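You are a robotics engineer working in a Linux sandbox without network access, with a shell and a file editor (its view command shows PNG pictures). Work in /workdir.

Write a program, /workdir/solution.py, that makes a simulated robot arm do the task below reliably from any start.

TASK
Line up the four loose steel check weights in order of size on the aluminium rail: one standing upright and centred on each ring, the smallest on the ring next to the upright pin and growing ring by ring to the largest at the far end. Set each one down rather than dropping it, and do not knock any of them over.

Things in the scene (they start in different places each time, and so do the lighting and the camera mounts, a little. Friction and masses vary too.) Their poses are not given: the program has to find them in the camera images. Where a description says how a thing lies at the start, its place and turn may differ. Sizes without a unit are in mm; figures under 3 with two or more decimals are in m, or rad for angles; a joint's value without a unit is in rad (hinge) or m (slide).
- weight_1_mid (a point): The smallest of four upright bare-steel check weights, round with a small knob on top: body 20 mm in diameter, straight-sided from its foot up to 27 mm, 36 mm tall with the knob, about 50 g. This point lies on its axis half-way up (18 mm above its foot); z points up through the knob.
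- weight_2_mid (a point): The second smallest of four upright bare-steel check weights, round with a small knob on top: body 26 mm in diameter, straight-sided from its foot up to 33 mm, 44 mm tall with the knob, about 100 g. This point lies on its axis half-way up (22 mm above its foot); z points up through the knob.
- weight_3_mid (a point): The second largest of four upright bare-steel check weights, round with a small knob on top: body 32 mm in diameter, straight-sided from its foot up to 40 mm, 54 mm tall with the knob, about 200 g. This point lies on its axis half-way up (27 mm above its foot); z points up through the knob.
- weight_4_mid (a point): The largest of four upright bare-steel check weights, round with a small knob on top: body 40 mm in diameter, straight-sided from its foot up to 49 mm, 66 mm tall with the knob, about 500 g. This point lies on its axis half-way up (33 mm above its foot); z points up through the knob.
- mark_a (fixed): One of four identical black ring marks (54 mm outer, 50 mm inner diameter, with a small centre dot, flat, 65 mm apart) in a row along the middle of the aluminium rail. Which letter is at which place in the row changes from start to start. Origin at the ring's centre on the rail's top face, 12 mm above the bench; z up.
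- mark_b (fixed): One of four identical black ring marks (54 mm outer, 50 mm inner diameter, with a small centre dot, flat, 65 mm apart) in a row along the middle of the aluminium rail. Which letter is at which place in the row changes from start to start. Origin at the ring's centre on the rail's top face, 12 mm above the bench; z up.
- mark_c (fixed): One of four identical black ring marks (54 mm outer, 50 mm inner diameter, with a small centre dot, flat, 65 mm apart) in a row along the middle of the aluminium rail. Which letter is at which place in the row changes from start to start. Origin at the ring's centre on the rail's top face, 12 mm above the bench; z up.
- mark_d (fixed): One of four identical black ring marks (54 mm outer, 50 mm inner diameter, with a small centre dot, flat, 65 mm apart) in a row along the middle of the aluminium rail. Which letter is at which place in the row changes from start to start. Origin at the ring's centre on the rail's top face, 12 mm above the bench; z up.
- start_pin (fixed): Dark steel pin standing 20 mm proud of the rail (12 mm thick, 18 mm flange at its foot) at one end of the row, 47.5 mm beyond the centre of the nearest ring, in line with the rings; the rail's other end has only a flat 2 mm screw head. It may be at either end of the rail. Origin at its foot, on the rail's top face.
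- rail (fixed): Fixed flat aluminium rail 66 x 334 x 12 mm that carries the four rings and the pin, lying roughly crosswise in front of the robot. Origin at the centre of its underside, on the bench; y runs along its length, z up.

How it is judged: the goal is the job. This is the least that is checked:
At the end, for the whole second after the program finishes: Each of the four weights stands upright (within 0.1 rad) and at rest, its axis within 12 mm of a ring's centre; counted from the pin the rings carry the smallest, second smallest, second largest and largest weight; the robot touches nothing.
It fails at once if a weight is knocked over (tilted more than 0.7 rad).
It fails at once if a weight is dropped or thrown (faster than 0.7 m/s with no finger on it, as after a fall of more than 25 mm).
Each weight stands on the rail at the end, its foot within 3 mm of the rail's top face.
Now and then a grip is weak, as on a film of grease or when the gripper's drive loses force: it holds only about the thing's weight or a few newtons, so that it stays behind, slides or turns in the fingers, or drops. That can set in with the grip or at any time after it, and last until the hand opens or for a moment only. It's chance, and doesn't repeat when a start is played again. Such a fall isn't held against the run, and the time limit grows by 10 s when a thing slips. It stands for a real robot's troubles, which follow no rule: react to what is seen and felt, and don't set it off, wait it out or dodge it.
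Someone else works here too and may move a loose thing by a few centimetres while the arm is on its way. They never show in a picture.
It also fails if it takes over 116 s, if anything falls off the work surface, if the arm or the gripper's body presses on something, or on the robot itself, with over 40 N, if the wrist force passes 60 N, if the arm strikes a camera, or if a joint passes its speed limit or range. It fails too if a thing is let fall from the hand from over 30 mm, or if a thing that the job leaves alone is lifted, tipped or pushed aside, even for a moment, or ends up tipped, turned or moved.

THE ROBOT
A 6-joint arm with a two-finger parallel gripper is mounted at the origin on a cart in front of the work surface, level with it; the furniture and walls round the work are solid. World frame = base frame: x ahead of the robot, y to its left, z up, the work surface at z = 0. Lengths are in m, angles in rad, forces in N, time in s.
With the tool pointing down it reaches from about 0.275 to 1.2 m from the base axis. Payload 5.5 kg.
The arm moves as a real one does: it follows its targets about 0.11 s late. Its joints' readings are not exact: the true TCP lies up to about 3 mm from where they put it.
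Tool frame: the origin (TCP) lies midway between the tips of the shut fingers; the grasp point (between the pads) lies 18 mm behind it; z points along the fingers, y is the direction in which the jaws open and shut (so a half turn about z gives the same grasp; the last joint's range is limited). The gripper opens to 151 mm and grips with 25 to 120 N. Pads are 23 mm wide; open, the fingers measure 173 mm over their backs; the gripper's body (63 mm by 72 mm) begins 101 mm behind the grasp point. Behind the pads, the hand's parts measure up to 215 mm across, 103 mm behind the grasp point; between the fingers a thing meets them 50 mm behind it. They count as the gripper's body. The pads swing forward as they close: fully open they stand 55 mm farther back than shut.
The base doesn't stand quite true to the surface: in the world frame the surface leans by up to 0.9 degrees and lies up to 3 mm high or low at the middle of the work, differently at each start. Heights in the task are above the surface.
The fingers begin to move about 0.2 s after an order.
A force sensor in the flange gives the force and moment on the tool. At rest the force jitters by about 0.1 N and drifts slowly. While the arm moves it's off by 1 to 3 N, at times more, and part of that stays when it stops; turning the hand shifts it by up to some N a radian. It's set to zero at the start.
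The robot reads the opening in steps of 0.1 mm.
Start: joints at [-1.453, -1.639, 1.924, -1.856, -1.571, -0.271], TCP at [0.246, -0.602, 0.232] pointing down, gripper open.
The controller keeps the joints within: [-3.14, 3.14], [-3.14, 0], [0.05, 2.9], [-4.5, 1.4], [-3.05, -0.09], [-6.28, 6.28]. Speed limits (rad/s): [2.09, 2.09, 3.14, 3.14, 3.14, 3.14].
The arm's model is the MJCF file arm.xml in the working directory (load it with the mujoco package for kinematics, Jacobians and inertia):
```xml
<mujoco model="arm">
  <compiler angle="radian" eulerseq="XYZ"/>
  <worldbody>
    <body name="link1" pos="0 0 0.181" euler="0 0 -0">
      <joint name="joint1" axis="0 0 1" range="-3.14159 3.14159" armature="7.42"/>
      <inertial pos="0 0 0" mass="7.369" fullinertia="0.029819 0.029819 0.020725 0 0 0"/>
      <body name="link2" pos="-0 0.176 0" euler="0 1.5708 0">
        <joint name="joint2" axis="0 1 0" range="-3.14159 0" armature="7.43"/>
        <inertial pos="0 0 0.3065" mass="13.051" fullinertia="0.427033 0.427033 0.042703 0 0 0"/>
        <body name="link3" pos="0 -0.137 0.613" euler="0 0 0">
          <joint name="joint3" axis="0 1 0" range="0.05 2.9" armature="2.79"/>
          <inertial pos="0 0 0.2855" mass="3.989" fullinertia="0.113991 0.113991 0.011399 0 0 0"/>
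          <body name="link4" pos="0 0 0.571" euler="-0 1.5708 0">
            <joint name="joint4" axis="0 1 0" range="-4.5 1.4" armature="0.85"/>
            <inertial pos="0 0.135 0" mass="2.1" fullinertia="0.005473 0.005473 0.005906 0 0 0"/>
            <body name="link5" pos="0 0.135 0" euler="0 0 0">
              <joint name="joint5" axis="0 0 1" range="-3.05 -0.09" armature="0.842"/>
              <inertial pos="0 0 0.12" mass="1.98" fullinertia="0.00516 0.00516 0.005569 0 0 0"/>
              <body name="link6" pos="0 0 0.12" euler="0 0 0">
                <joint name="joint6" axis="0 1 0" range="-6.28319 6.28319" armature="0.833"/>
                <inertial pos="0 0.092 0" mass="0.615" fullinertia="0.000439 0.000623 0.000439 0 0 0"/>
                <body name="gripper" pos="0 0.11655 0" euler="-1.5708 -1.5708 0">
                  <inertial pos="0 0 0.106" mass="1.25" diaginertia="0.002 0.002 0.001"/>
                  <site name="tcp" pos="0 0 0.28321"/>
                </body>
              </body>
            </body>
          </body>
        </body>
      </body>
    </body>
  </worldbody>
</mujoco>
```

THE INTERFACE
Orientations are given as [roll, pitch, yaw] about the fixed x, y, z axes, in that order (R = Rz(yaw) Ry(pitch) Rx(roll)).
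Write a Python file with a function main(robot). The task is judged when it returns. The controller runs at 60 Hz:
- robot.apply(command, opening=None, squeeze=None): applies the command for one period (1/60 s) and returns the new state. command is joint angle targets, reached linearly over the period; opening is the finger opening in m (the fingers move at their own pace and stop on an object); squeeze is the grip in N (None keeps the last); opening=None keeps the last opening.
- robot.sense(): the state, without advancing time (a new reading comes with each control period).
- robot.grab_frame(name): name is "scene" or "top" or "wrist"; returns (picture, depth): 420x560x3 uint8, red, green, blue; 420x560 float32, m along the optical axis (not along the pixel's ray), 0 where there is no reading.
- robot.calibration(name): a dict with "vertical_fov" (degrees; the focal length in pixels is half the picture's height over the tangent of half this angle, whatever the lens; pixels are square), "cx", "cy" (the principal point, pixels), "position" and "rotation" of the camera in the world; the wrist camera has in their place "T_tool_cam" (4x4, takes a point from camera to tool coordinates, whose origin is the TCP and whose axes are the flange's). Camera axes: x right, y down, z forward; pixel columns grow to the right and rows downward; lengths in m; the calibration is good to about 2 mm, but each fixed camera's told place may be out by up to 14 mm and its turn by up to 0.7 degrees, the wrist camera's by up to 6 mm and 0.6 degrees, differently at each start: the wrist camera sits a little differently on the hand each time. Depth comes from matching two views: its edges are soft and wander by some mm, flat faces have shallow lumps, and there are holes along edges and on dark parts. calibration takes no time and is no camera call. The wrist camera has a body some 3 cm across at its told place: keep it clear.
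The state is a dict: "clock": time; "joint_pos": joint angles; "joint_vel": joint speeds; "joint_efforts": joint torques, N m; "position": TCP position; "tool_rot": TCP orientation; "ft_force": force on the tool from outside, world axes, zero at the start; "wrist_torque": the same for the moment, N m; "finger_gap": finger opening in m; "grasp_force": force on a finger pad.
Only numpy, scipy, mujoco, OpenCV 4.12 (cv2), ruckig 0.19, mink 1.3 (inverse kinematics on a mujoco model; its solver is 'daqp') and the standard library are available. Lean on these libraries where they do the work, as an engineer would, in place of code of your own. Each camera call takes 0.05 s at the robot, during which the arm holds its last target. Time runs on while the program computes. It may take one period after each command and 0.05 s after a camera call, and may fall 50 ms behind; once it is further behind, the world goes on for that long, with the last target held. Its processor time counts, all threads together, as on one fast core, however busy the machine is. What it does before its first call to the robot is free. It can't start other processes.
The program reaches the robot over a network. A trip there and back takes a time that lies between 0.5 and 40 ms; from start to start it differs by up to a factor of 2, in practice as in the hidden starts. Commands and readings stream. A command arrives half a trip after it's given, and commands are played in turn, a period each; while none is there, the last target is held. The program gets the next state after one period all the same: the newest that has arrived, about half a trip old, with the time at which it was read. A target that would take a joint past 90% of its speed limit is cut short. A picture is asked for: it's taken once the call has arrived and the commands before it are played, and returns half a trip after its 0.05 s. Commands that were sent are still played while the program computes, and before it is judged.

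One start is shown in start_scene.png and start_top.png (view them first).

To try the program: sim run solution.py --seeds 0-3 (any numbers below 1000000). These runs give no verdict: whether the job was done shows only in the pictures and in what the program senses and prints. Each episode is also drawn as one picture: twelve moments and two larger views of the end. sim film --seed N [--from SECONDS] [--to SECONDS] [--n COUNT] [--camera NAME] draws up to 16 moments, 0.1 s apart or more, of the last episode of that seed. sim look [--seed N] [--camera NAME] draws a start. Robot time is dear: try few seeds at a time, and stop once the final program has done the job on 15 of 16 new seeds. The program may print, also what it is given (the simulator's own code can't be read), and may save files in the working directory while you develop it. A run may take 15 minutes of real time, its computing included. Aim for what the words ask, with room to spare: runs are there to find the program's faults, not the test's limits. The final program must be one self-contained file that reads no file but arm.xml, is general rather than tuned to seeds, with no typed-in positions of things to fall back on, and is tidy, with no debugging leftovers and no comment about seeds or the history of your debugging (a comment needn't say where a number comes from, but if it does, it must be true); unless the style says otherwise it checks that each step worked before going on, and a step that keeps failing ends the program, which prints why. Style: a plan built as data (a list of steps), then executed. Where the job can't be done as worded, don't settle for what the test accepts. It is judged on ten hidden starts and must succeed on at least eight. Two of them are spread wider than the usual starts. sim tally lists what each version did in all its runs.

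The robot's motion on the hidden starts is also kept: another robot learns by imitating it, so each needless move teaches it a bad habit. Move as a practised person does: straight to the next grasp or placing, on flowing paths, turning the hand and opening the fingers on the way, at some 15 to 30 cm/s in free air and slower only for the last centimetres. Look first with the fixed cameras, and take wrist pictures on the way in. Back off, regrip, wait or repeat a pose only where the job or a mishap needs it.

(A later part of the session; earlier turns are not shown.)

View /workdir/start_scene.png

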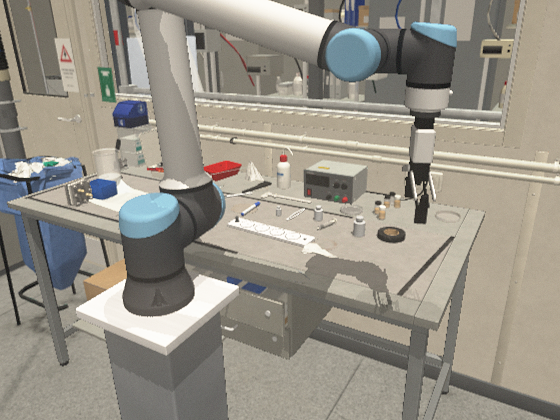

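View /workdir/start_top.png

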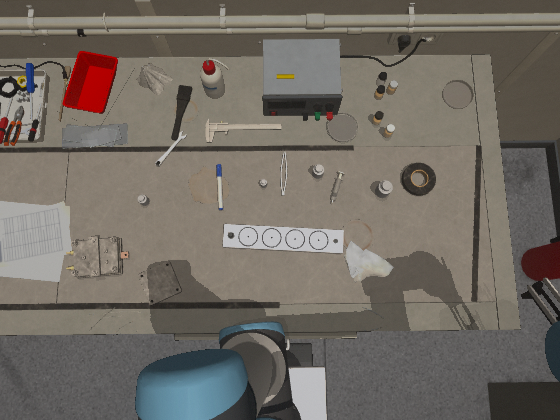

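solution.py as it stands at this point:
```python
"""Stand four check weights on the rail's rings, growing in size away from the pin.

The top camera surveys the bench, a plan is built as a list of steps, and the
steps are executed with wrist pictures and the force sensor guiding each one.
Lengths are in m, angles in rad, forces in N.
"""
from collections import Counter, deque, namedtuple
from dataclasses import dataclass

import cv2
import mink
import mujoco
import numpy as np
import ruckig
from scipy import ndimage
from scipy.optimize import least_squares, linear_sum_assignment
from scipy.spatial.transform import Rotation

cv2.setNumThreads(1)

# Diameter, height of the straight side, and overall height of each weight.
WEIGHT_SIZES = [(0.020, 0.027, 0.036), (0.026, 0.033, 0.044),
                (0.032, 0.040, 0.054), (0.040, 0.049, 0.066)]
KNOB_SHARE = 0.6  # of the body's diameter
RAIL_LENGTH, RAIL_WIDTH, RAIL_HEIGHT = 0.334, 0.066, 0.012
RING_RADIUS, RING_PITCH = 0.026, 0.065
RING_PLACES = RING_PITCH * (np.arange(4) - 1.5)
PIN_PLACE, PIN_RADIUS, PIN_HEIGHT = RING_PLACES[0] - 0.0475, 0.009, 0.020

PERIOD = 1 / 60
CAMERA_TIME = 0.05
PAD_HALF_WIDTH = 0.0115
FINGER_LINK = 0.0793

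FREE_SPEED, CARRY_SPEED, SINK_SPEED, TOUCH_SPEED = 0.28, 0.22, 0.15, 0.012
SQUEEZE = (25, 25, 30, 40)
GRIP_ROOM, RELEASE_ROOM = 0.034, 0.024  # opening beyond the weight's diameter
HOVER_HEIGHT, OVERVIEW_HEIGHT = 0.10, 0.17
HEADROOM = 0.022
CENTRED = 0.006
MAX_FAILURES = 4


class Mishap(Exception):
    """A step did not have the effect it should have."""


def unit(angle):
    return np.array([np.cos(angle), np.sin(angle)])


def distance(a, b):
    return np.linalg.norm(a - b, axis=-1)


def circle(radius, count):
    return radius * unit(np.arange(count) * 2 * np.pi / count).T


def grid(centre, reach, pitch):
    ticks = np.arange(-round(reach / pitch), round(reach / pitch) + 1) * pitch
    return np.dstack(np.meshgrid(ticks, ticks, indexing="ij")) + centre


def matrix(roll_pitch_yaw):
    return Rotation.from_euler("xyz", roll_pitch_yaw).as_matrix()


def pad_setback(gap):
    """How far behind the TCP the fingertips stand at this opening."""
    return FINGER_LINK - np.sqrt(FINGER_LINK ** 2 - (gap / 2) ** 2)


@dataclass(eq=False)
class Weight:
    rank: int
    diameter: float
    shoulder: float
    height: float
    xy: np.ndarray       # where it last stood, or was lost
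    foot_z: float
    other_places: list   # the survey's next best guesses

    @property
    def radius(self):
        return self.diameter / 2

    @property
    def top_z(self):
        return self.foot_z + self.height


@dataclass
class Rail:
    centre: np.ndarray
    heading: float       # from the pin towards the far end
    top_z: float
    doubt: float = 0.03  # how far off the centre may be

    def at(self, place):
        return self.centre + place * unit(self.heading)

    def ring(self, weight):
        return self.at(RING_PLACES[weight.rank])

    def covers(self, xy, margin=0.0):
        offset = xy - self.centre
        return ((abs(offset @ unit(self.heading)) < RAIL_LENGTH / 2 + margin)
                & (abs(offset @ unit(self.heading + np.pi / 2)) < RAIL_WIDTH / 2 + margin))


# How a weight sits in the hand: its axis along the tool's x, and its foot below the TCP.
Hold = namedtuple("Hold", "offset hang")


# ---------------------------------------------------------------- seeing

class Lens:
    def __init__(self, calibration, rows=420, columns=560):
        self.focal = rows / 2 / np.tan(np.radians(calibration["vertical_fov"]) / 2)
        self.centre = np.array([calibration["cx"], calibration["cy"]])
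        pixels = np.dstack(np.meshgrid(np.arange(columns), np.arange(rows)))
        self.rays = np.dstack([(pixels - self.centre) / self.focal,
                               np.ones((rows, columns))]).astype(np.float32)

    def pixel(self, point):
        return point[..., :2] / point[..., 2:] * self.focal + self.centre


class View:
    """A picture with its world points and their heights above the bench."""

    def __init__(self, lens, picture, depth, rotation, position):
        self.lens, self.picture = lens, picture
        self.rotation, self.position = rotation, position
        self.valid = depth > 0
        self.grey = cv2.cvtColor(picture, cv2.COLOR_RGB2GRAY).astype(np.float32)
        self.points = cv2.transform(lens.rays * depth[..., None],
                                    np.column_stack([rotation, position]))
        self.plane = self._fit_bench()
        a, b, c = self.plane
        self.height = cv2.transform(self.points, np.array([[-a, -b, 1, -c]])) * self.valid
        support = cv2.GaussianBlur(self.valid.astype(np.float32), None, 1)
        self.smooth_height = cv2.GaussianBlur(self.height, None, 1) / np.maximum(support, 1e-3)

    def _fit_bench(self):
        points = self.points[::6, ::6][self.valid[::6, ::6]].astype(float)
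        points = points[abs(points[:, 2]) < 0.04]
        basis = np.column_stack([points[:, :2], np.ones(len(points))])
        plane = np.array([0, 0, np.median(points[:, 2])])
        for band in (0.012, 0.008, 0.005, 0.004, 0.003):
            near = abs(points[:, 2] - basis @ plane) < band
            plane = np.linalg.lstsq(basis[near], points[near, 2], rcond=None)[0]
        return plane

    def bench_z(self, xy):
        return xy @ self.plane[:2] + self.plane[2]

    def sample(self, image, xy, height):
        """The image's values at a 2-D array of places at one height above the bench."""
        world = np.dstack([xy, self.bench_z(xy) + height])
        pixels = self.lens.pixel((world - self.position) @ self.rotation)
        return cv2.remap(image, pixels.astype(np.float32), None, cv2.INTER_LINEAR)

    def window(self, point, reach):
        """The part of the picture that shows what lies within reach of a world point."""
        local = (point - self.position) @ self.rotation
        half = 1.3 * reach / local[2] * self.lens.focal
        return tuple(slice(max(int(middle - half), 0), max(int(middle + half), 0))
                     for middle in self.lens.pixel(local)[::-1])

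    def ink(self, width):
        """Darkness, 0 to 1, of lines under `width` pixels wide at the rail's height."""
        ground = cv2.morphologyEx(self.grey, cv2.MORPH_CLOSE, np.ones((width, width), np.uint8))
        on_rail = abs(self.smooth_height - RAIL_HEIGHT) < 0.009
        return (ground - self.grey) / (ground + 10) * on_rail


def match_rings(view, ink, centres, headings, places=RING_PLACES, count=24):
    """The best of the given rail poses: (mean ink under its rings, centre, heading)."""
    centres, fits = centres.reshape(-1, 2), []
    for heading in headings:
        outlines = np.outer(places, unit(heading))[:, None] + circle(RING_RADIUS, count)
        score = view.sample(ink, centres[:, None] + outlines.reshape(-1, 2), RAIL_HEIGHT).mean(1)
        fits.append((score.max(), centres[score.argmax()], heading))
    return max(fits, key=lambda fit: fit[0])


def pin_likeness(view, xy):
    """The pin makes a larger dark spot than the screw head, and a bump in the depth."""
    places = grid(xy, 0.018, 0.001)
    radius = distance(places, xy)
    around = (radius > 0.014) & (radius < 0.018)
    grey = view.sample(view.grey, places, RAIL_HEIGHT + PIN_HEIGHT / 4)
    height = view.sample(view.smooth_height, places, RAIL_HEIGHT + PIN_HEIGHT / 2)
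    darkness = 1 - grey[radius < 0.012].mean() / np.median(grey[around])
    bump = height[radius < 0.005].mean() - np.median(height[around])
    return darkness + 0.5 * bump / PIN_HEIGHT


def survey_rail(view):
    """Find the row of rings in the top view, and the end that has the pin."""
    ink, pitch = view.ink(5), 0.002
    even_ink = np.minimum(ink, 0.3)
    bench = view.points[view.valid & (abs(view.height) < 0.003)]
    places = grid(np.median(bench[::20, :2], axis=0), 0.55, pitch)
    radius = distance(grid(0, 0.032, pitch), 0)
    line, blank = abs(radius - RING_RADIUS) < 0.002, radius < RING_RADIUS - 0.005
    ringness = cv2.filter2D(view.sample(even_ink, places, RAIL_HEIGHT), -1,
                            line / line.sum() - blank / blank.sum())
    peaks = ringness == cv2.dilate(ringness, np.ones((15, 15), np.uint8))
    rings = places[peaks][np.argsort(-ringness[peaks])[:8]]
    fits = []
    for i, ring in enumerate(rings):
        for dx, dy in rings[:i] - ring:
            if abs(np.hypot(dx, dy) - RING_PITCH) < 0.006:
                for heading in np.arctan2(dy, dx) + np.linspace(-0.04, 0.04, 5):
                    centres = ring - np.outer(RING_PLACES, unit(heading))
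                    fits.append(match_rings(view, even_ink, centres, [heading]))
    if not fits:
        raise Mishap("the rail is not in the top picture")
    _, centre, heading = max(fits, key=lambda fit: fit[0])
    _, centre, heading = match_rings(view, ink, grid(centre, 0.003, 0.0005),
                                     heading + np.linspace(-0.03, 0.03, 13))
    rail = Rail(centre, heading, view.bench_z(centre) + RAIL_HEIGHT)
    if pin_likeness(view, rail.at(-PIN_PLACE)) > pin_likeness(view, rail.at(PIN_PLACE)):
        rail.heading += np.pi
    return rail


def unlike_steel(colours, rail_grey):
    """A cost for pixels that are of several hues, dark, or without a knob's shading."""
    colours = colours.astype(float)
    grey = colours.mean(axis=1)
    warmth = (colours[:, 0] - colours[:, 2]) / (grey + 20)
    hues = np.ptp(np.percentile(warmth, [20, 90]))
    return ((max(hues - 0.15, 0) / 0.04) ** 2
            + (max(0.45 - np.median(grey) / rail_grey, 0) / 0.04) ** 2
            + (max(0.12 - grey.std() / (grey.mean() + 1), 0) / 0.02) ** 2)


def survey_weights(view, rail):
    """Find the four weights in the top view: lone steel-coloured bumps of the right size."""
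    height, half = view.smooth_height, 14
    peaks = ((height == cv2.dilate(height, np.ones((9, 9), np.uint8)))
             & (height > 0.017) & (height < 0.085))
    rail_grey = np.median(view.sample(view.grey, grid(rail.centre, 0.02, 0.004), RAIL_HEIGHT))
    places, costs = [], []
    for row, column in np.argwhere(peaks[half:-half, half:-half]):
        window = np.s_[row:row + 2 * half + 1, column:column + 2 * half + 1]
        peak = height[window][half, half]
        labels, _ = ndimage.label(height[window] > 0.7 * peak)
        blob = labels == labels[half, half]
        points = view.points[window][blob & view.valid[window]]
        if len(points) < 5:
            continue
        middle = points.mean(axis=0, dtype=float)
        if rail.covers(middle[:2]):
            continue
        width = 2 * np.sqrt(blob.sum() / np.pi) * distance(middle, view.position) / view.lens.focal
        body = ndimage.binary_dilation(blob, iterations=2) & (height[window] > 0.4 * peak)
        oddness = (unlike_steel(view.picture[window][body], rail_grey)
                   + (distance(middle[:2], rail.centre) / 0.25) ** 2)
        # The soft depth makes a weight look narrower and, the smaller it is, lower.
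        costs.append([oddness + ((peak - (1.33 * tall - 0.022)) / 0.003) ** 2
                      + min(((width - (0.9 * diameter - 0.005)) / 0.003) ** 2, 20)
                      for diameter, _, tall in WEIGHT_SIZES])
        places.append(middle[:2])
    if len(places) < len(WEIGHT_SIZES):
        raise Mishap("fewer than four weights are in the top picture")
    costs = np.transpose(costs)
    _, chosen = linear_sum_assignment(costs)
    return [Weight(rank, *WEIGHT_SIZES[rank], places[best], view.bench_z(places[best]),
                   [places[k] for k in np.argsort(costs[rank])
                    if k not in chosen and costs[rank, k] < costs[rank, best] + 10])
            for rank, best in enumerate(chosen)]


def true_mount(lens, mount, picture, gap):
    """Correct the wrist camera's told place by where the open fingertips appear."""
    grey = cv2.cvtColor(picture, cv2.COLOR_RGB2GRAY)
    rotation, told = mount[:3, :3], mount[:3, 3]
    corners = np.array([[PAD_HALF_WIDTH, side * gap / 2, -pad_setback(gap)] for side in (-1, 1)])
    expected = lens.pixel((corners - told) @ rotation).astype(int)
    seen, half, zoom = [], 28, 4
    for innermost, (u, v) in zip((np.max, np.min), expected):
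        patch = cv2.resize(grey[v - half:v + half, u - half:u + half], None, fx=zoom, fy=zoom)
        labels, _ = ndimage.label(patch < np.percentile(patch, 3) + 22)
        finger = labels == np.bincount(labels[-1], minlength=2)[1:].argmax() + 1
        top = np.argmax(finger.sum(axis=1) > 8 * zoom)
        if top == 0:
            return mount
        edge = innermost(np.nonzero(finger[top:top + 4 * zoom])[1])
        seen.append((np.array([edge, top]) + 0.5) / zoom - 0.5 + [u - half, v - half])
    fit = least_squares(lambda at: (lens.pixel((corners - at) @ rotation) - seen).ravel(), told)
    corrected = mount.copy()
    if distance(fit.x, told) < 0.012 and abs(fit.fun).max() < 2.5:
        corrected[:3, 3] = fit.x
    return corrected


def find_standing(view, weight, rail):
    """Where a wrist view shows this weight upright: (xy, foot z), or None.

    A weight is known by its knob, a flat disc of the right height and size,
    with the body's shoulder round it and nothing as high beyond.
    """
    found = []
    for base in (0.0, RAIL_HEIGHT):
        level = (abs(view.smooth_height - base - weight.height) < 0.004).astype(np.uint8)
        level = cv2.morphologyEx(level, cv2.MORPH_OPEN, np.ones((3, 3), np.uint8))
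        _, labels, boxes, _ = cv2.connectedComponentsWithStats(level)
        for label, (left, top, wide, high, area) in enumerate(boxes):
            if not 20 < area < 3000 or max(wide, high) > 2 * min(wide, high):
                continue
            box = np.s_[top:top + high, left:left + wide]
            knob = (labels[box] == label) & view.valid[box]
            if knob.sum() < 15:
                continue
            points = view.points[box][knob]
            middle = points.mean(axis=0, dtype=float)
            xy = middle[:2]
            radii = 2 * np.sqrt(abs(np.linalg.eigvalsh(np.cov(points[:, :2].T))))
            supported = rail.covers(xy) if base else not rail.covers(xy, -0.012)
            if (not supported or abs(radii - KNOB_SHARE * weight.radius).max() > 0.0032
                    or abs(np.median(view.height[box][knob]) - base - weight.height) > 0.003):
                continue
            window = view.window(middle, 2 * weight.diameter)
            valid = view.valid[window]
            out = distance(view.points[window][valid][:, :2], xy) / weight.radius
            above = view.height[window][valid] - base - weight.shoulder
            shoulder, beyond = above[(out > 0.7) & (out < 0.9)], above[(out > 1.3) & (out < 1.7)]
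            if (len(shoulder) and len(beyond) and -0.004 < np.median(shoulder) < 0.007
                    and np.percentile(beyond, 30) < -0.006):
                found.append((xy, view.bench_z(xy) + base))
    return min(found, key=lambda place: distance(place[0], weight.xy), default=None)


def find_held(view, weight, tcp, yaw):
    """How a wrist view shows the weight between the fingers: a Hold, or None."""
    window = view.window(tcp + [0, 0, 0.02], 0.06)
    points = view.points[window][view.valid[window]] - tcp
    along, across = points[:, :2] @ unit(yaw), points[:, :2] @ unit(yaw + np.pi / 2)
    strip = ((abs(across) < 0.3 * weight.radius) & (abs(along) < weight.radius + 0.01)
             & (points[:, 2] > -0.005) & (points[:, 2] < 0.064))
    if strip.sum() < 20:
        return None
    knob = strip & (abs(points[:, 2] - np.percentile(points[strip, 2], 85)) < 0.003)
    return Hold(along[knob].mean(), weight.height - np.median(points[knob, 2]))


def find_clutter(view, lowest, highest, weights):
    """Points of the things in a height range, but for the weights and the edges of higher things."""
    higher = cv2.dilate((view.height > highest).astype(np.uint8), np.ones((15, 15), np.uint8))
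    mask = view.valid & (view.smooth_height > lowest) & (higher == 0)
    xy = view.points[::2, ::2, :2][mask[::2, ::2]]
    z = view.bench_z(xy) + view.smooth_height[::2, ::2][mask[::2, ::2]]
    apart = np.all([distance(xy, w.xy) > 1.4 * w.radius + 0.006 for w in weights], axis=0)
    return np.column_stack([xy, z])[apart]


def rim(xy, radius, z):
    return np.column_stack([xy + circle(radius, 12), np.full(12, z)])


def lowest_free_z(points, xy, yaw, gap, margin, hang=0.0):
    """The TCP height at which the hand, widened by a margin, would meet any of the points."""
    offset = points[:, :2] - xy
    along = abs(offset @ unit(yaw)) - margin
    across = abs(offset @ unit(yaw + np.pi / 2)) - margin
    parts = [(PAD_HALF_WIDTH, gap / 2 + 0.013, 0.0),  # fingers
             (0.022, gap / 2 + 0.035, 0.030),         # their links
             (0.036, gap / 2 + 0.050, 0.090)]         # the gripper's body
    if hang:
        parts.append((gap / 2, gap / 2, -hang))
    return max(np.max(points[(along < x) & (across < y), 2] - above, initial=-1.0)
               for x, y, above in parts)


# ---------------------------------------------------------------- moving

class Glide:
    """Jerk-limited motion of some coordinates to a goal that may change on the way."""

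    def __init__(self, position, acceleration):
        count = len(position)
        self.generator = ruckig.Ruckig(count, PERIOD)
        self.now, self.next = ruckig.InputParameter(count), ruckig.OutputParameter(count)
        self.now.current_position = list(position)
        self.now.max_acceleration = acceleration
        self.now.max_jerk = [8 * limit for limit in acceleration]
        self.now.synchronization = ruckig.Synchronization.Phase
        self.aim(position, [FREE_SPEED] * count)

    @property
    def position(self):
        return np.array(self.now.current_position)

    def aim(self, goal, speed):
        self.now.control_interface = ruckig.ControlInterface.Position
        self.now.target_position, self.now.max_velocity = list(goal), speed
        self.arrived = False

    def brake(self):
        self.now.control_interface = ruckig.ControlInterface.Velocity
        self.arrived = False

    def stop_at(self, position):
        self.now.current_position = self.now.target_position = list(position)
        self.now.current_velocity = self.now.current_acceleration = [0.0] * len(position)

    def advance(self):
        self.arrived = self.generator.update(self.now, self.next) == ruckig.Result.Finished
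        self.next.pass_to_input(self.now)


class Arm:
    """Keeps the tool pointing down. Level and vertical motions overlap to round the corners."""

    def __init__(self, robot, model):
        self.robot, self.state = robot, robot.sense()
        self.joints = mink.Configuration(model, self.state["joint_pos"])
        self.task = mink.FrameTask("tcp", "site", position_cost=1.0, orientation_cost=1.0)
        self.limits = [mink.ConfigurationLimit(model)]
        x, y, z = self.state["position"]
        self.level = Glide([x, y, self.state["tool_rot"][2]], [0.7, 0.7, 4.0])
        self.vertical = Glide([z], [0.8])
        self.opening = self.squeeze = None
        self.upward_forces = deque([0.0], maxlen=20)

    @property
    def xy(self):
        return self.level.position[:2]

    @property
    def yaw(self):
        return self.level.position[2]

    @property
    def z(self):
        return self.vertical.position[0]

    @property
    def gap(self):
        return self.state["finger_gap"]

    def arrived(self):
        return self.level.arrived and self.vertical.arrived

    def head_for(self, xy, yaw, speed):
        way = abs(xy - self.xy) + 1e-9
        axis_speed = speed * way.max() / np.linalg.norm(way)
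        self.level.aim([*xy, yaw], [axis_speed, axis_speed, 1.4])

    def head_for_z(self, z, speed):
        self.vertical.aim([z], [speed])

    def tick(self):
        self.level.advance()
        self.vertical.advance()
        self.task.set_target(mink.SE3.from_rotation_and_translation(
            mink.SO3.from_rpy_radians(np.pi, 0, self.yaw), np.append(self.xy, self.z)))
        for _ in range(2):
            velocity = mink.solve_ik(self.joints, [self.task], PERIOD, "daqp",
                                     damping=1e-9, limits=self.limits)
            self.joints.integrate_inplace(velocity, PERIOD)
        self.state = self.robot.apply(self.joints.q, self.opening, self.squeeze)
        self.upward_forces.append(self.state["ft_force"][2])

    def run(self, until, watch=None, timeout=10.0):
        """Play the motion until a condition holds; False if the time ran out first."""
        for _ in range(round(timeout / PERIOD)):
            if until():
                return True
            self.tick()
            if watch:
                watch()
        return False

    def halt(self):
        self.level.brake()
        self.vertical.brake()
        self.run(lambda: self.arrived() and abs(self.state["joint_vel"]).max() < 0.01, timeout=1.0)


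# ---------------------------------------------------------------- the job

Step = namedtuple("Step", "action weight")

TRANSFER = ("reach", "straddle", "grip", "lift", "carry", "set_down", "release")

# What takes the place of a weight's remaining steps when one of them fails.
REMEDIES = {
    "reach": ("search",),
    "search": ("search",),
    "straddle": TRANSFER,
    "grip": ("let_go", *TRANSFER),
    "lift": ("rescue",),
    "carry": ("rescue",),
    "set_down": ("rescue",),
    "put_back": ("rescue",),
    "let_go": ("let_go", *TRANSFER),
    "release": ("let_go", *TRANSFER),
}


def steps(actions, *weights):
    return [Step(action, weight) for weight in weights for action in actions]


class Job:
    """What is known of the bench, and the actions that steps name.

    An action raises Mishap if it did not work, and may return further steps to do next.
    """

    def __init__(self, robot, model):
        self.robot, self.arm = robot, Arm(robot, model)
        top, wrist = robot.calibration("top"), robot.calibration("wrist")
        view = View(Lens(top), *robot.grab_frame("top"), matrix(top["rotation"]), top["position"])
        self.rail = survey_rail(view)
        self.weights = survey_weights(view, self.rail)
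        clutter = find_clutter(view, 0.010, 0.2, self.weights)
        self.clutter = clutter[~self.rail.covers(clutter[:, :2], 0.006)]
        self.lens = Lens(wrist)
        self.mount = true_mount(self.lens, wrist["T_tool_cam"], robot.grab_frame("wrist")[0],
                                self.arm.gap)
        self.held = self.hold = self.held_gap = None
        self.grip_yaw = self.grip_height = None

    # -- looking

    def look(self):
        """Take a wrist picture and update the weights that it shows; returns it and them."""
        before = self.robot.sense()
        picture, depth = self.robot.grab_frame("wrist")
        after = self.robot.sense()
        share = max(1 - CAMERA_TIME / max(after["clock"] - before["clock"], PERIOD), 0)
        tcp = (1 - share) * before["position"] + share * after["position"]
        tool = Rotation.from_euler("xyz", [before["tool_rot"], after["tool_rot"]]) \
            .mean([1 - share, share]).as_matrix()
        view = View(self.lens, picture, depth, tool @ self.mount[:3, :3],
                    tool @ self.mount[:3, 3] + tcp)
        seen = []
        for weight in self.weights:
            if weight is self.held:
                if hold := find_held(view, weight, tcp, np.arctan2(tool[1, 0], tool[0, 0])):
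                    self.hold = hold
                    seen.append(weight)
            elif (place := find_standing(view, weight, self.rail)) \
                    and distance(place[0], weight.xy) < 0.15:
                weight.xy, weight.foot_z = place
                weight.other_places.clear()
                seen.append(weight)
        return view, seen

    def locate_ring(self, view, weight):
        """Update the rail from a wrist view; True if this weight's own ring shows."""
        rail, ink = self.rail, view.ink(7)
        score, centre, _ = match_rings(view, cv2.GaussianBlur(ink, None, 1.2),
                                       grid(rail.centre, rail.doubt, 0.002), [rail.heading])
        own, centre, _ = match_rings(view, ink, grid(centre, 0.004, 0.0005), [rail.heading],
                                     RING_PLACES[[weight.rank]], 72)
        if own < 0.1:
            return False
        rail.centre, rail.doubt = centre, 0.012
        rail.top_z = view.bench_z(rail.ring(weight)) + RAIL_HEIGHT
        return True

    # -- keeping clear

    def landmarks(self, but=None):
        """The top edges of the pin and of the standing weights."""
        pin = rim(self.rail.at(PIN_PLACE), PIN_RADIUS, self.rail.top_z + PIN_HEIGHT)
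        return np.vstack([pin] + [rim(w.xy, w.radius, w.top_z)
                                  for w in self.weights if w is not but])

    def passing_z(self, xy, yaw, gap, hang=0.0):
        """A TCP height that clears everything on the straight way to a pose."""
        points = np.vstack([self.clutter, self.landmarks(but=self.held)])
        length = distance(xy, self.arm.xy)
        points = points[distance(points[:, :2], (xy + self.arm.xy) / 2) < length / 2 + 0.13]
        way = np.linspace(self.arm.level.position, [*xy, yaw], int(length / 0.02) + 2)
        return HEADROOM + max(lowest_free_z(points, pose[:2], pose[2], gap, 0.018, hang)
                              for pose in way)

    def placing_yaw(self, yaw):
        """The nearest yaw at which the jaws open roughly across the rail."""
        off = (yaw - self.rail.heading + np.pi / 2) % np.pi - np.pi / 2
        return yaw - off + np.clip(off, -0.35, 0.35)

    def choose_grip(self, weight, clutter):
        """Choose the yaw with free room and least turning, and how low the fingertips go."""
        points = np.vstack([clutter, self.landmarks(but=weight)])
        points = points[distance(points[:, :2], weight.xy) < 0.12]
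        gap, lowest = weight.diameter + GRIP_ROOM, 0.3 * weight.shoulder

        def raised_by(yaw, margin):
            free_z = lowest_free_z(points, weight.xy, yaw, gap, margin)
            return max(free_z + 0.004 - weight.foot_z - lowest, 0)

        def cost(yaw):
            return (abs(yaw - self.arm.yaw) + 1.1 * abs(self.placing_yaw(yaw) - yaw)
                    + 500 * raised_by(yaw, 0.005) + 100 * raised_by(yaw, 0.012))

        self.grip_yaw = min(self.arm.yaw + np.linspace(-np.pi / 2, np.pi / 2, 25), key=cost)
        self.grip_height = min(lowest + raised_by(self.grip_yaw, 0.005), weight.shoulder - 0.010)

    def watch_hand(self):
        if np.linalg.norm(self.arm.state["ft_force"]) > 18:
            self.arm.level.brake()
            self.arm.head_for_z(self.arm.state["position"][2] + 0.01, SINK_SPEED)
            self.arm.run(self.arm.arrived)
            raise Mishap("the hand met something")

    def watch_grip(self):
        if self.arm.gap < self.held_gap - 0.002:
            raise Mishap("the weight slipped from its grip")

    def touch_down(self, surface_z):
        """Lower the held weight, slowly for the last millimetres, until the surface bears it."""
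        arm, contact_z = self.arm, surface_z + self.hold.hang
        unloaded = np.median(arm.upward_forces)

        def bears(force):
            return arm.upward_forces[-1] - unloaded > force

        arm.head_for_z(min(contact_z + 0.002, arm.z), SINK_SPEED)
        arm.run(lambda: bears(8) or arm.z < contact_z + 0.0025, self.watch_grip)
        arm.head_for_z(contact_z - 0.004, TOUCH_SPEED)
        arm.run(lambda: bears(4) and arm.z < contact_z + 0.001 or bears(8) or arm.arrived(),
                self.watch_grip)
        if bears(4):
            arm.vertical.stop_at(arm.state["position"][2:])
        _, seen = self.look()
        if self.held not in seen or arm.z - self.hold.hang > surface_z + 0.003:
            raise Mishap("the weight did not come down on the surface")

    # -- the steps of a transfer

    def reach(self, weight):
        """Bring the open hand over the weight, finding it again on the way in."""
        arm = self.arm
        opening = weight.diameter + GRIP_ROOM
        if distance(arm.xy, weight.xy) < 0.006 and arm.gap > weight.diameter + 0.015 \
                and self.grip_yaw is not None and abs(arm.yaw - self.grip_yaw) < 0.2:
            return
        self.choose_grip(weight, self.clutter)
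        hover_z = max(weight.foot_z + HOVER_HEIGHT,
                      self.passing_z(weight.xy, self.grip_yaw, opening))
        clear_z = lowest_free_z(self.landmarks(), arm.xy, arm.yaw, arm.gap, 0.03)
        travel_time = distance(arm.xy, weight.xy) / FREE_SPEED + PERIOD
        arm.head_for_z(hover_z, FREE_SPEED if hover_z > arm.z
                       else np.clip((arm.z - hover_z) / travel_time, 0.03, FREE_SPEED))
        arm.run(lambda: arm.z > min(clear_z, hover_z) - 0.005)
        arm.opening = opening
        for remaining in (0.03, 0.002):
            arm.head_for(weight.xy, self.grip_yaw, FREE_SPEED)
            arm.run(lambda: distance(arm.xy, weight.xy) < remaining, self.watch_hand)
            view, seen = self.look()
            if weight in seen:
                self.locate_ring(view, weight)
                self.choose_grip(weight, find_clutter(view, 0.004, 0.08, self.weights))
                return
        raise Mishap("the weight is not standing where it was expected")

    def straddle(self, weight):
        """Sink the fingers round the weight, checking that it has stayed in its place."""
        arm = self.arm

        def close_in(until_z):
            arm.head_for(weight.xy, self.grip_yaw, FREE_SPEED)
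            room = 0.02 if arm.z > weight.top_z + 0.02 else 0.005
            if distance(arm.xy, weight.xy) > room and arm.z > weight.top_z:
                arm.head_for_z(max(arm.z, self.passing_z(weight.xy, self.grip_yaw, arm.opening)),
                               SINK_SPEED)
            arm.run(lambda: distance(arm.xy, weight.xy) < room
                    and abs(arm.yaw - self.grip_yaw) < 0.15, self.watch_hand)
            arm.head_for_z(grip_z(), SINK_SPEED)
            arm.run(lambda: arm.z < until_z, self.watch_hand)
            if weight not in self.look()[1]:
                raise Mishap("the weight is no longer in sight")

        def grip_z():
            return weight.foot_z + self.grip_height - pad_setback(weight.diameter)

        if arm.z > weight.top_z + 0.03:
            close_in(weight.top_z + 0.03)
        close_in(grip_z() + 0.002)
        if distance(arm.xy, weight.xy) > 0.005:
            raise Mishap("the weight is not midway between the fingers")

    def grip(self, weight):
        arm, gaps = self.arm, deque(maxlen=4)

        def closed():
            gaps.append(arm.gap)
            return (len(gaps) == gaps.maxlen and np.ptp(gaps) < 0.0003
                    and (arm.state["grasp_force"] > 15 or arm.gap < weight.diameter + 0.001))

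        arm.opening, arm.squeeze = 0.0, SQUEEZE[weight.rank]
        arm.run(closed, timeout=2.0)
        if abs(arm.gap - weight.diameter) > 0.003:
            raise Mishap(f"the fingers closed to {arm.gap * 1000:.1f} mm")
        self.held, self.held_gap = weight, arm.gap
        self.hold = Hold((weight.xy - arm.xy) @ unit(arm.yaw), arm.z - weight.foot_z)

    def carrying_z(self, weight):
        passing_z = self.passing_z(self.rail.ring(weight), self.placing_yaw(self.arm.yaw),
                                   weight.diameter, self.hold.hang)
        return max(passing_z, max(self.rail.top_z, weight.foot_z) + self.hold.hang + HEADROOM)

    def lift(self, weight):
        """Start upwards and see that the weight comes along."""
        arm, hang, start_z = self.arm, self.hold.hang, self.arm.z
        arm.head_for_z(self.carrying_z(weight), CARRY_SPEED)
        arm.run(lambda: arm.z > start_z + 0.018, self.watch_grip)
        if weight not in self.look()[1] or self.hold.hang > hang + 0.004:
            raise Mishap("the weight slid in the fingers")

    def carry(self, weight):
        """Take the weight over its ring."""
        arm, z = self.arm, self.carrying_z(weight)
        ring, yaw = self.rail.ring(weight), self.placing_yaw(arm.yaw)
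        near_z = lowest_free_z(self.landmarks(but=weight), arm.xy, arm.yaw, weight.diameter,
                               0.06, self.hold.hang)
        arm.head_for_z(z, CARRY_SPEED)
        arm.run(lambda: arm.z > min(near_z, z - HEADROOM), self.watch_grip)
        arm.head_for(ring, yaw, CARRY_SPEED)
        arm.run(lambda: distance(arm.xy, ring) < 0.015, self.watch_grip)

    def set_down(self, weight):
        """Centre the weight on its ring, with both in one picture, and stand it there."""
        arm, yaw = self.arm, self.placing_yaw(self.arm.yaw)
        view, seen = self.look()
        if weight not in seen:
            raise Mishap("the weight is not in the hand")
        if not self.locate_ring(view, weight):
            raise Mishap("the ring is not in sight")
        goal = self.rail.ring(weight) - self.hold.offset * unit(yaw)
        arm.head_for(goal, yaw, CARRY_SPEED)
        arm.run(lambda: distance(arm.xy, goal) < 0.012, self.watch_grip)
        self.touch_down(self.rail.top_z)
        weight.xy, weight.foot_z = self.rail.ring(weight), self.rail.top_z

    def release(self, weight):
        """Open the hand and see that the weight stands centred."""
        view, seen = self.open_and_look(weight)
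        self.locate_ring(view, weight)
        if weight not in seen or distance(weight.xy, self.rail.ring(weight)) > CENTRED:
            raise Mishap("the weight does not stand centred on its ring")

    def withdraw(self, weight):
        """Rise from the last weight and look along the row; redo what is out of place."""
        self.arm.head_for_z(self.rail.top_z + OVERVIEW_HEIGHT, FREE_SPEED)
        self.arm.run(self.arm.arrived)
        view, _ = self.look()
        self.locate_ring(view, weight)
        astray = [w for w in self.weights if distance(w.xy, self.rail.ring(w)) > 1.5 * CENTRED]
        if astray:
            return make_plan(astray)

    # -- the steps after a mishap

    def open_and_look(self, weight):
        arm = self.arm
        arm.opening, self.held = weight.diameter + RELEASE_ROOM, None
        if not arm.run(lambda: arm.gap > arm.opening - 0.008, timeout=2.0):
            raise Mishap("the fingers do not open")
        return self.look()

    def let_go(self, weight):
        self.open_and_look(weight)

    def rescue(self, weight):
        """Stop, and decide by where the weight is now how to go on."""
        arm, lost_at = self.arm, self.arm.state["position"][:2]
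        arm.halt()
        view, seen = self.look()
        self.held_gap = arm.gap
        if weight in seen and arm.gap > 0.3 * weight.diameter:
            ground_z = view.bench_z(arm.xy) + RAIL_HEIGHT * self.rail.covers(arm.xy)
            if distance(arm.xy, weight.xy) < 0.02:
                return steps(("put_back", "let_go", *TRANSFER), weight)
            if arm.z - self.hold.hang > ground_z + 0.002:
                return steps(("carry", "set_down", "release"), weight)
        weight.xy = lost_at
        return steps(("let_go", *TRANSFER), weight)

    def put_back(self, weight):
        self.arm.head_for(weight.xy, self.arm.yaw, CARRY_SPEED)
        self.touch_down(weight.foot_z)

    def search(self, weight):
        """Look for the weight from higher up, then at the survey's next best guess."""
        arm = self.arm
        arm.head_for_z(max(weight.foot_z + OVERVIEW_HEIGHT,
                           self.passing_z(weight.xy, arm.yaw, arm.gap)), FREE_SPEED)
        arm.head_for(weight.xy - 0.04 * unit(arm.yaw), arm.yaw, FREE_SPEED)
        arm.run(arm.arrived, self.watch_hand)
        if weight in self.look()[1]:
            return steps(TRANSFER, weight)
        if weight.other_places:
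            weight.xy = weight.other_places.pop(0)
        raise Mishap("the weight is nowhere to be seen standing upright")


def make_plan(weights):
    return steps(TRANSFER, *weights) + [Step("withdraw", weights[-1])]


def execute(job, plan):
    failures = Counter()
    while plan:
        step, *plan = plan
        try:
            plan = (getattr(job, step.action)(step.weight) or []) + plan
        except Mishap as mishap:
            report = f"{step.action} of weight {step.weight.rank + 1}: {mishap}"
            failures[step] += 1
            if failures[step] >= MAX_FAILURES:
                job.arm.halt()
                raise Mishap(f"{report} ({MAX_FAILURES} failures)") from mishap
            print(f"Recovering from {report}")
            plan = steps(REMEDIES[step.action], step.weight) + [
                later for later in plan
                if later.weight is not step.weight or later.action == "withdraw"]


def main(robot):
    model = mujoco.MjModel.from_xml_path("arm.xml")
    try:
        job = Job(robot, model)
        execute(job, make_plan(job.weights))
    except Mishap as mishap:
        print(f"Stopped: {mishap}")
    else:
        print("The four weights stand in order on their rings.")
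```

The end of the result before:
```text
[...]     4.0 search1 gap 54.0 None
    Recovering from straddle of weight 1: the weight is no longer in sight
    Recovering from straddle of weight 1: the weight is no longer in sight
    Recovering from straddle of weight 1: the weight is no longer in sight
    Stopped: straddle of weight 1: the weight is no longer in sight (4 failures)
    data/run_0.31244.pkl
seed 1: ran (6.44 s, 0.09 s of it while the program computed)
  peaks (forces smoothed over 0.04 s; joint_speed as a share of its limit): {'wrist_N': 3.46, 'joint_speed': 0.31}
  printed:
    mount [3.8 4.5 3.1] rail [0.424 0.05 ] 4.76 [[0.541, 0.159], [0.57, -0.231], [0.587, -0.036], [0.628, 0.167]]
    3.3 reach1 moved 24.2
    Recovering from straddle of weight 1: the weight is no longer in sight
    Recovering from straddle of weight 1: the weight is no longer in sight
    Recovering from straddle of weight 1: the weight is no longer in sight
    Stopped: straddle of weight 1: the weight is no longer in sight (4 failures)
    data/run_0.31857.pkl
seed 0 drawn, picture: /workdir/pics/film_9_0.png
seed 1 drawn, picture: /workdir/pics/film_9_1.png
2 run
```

```bash
cd /workdir; cat > off.py <<'E'
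from solution import *
import pickle
def load(fn):
    LOG,FR,C=pickle.load(open(fn,'rb'));c=C['top']
    tv=View(Lens(c),*FR[0][2],matrix(c['rotation']),c['position']);rail=survey_rail(tv);W=survey_weights(tv,rail)
    L=Lens(C['wrist']);M=true_mount(L,C['wrist']['T_tool_cam'],FR[1][2][0],.1508);V=[]
    for tag,n,f,b,a in FR[2:]:
        if n!='wrist':continue
        s=max(1-.05/(a['clock']-b['clock']),0);p=(1-s)*b['position']+s*a['position'];R=matrix(a['tool_rot'])
        V.append((tag,View(L,*f,R@M[:3,:3],R@M[:3,3]+p),p,a))
    return LOG,rail,W,V
def sheet(V,fn='a.png',crop=np.s_[110:310,190:390],z=1.5):
    T=[]
    for tag,v,p,a in V:
        H=cv2.applyColorMap(np.clip((v.height+.01)/.11*255,0,255).astype('u1'),cv2.COLORMAP_TURBO);H[~v.valid]=0
        t=cv2.resize(np.vstack([v.picture[crop][...,::-1],H[crop]]),None,fx=z,fy=z);cv2.putText(t,'%s %.1f'%(tag,a['clock']),(3,15),0,.55,(0,0,255),2);T.append(t)
    T+=[T[0]*0]*(-len(T)%6);cv2.imwrite(fn,np.vstack([np.hstack(T[i:i+6]) for i in range(0,len(T),6)]))
def stats(v,w,base=0):
    m=v.valid&(distance(v.points[...,:2],w.xy)<.045)&(abs(v.smooth_height-w.height-base)<.004)
    m=cv2.morphologyEx(m.astype('u1'),cv2.MORPH_OPEN,np.ones((3,3),'u1'))>0
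    if m.sum()<10:return
    P=v.points[m];xy=P.mean(0)[:2];out=distance(v.points[v.valid][:,:2],xy)/w.radius;ab=v.height[v.valid]-w.shoulder-base
    return m.sum(),((2*np.sqrt(np.linalg.eigvalsh(np.cov(P[:,:2].T)))-.6*w.radius)*1e3).round(1),'top %.1f sh %.1f'%((np.median(v.height[m])-w.height-base)*1e3,np.median(ab[(out>.7)&(out<.9)])*1e3)
E
python -c "
from off import *
A=[]
for f in ('0.31244','0.31857'):
  L,r,W,V=load(f'data/run_{f}.pkl');A+=V[:6]
  for tag,v,p,a in V[:6]:
    for w in W:
      s=stats(v,w)
      if s: print(tag,p.round(3),w.rank,find_standing(v,w,r) is not None,s)
sheet(A)"
```

View /workdir/a.png

```text
reach1 [ 0.661 -0.14   0.106] 3 True (np.int64(991), array([0.4, 1.3]), 'top 0.2 sh 1.1')
reach1 [ 0.688 -0.11   0.101] 0 False (np.int64(92), array([-0.8,  0.1]), 'top -0.5 sh -9.3')
reach1 [ 0.688 -0.11   0.101] 3 False (np.int64(247), array([-8.2, -2.5]), 'top -0.0 sh -30.7')
search1 [ 0.688 -0.063  0.169] 0 False (np.int64(72), array([-0.6,  0.1]), 'top -0.7 sh -6.1')
search1 [ 0.688 -0.063  0.169] 1 False (np.int64(71), array([-1.4, -0.8]), 'top -0.6 sh -13.1')
search1 [ 0.687 -0.062  0.171] 0 True (np.int64(68), array([-1. ,  0.1]), 'top -0.6 sh -3.5')
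search1 [ 0.687 -0.062  0.171] 1 False (np.int64(76), array([-1.8,  0.7]), 'top -0.3 sh -19.5')
reach1 [ 0.687 -0.064  0.168] 0 True (np.int64(81), array([-0.4,  0.6]), 'top -0.8 sh -1.7')
reach1 [ 0.687 -0.064  0.168] 1 False (np.int64(77), array([-1.2, -0. ]), 'top -0.6 sh -10.9')
straddle1 [ 0.689 -0.1    0.082] 0 False (np.int64(86), array([-1.2, -0.8]), 'top -0.4 sh -8.4')
reach1 [0.523 0.11  0.098] 0 True (np.int64(106), array([-0.7,  0.6]), 'top -0.3 sh 0.1')
reach1 [0.523 0.11  0.098] 2 False (np.int64(270), array([-4.9,  0.2]), 'top 0.2 sh -21.3')
reach1 [0.523 0.11  0.098] 3 True (np.int64(637), array([-0.3,  0.4]), 'top 0.1 sh 0.5')
straddle1 [0.555 0.14  0.079] 0 False (np.int64(112), array([-0.8,  0.4]), 'top -0.5 sh -5.8')
straddle1 [0.555 0.14  0.079] 2 False (np.int64(186), array([-6.3, -1.7]), 'top -0.2 sh -26.3')
straddle1 [0.555 0.14  0.079] 3 True (np.int64(752), array([0.1, 0.3]), 'top 0.2 sh 0.9')
straddle1 [0.555 0.139 0.019] 0 False (np.int64(192), array([-0.2,  8. ]), 'top -0.2 sh -11.2')
straddle1 [0.555 0.139 0.019] 3 True (np.int64(1415), array([ 0.2, 15.8]), 'top 0.3 sh 0.4')
straddle1 [0.555 0.139 0.012] 0 False (np.int64(205), array([-0.7, 12.4]), 'top 0.0 sh -8.5')
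straddle1 [0.555 0.139 0.012] 3 True (np.int64(1549), array([ 0.5, 13.1]), 'top 0.3 sh 0.4')
straddle1 [0.555 0.139 0.01 ] 0 False (np.int64(213), array([-0.5, 11.5]), 'top 0.1 sh -7.8')
straddle1 [0.555 0.139 0.01 ] 3 True (np.int64(1633), array([ 0.6, 14.7]), 'top 0.2 sh 0.3')
```

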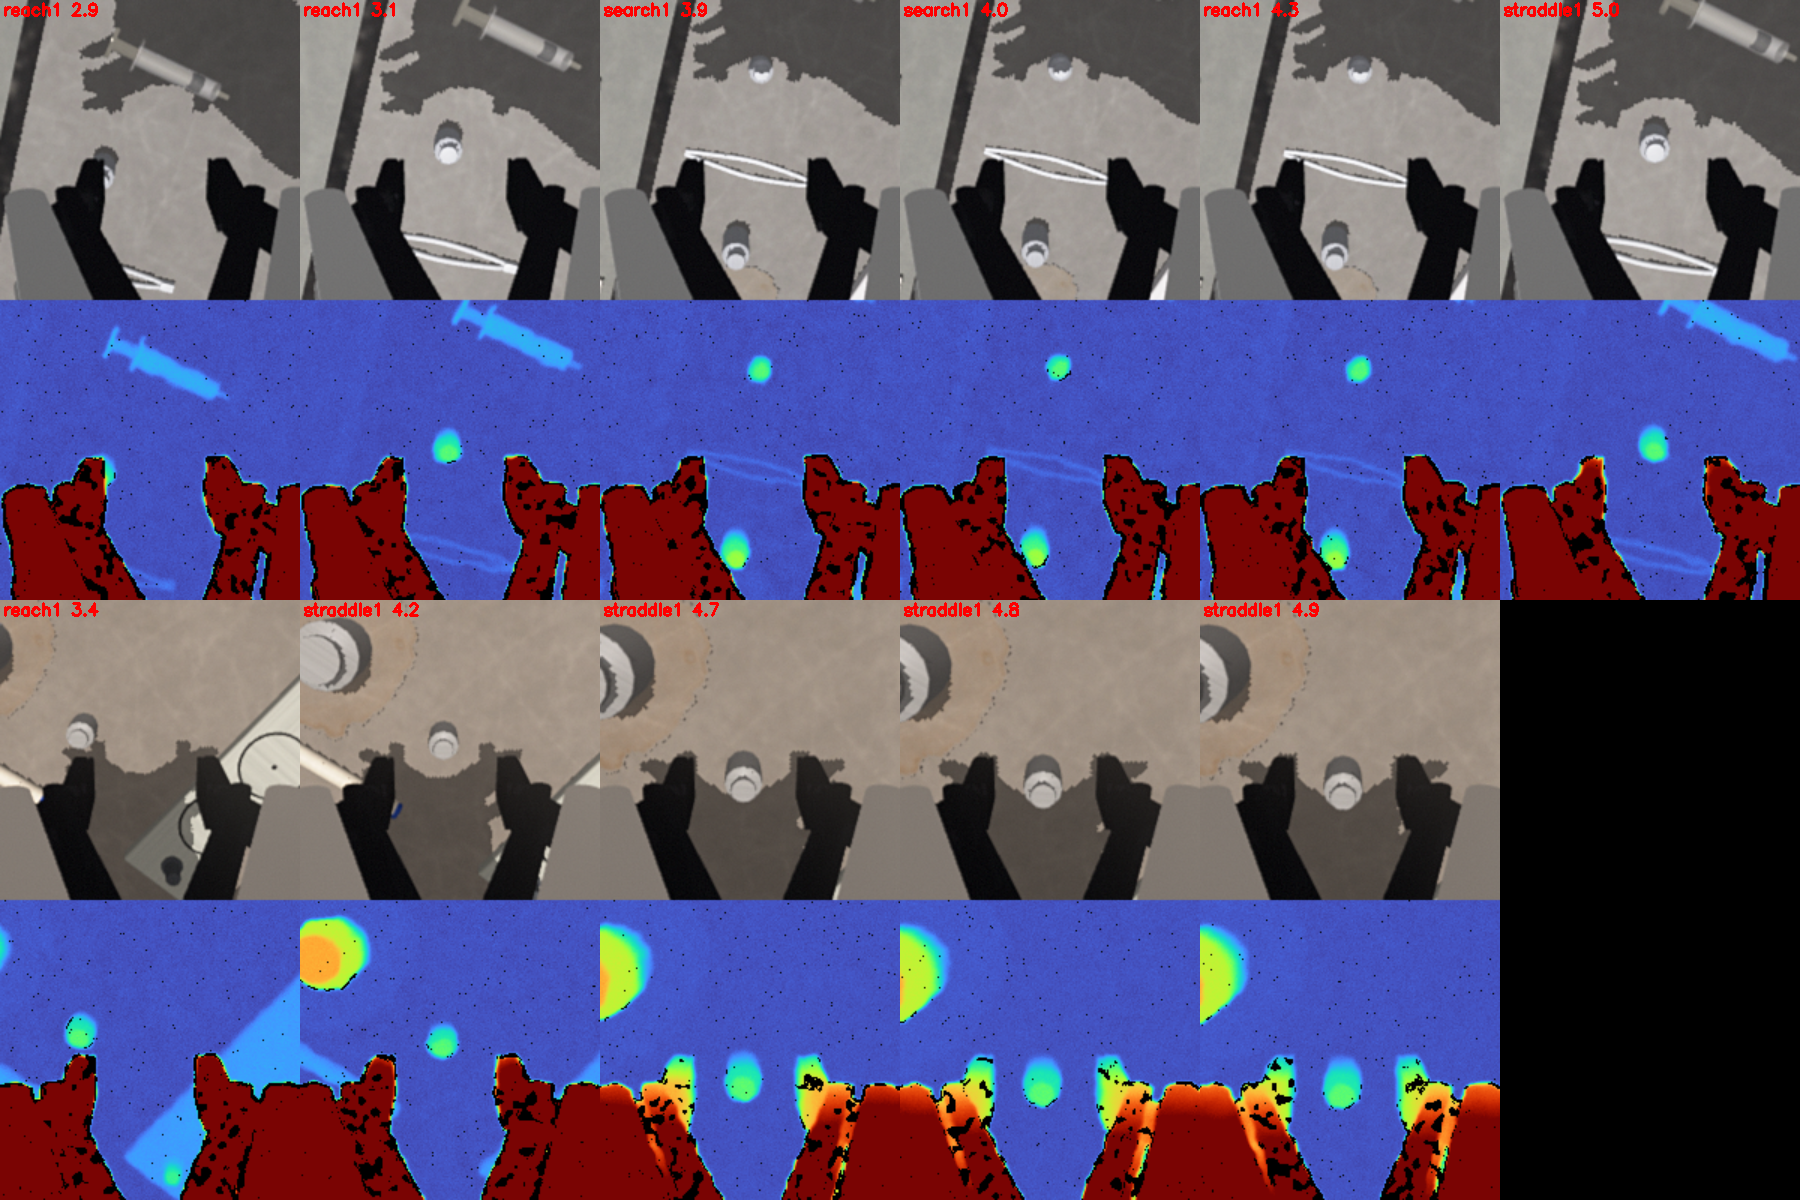

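```bash
cd /workdir; python - <<'E'
s=open('solution.py').read()
def rep(a,b):
    global s
    assert s.count(a)==1,a
    s=s.replace(a,b)
rep("""and -0.004 < np.median(shoulder) < 0.007""","""and -0.005 < np.percentile(shoulder, 85) < 0.010""")
rep(".max() > 0.0032",".max() > 0.0024")
rep("- base - weight.height) > 0.003)","- base - weight.height) > 0.0025)")
rep("for remaining in (0.03, 0.002):","for remaining in (0.015, 0.0005):")
rep("if arm.z > weight.top_z + 0.03:","if arm.z > weight.top_z + 0.04:")
open('solution.py','w').write(s)
E
cat solution.py dbg_tail.py > dbg.py; sim run dbg.py --seeds 0-1
```

```text
seed 0: ran (15.37 s, 0.14 s of it while the program computed)
  peaks (forces smoothed over 0.04 s; joint_speed as a share of its limit): {'wrist_N': 25.24, 'joint_speed': 0.24}
  printed:
    mount [ 4.4 -1.2  4.1] rail [ 0.482 -0.023] -1.77 [[0.697, -0.1], [0.668, 0.068], [0.658, 0.228], [0.584, -0.317]]
    7.5 release1 yaw -1.31 h 8.1 gap 17.9 hold [-0.1  6.7] -> [0.3 7.9] foot 0.6 Fmax 26 err 0.7
    13.5 release2 yaw -1.42 h 9.9 gap 24.4 hold [0.3 8. ] -> [0.5 8.7] foot 0.5 Fmax 25 err 0.5
    Recovering from release of weight 2: the weight does not stand centred on its ring
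    Recovering from straddle of weight 2: the weight is no longer in sight
    Recovering from straddle of weight 2: the weight is no longer in sight
    Recovering from straddle of weight 2: the weight is no longer in sight
    Stopped: straddle of weight 2: the weight is no longer in sight (4 failures)
    data/run_0.31244.pkl
seed 1: ran (17.0 s, 0.11 s of it while the program computed)
  peaks (forces smoothed over 0.04 s; joint_speed as a share of its limit): {'wrist_N': 23.71, 'joint_speed': 0.31}
  printed:
    mount [3.8 4.5 3.1] rail [0.424 0.05 ] 4.76 [[0.541, 0.159], [0.57, -0.231], [0.587, -0.036], [0.628, 0.167]]
    3.6 reach1 moved 23.0
    7.8 release1 yaw -0.79 h 8.1 gap 17.9 hold [-0.3  5.9] -> [-0.1  7.1] foot 0.4 Fmax 25 err 3.0
    9.9 reach2 moved 26.6
    15.1 release2 yaw -1.17 h 9.9 gap 24.3 hold [0.8 7.9] -> [0.4 8.4] foot 0.2 Fmax 25 err 0.5
    Recovering from release of weight 2: the weight does not stand centred on its ring
    Recovering from straddle of weight 2: the weight is no longer in sight
    Recovering from straddle of weight 2: the weight is no longer in sight
    Recovering from straddle of weight 2: the weight is no longer in sight
    Stopped: straddle of weight 2: the weight is no longer in sight (4 failures)
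    data/run_0.31857.pkl
seed 0 drawn, picture: /workdir/pics/film_11_0.png
seed 1 drawn, picture: /workdir/pics/film_11_1.png
2 run
```

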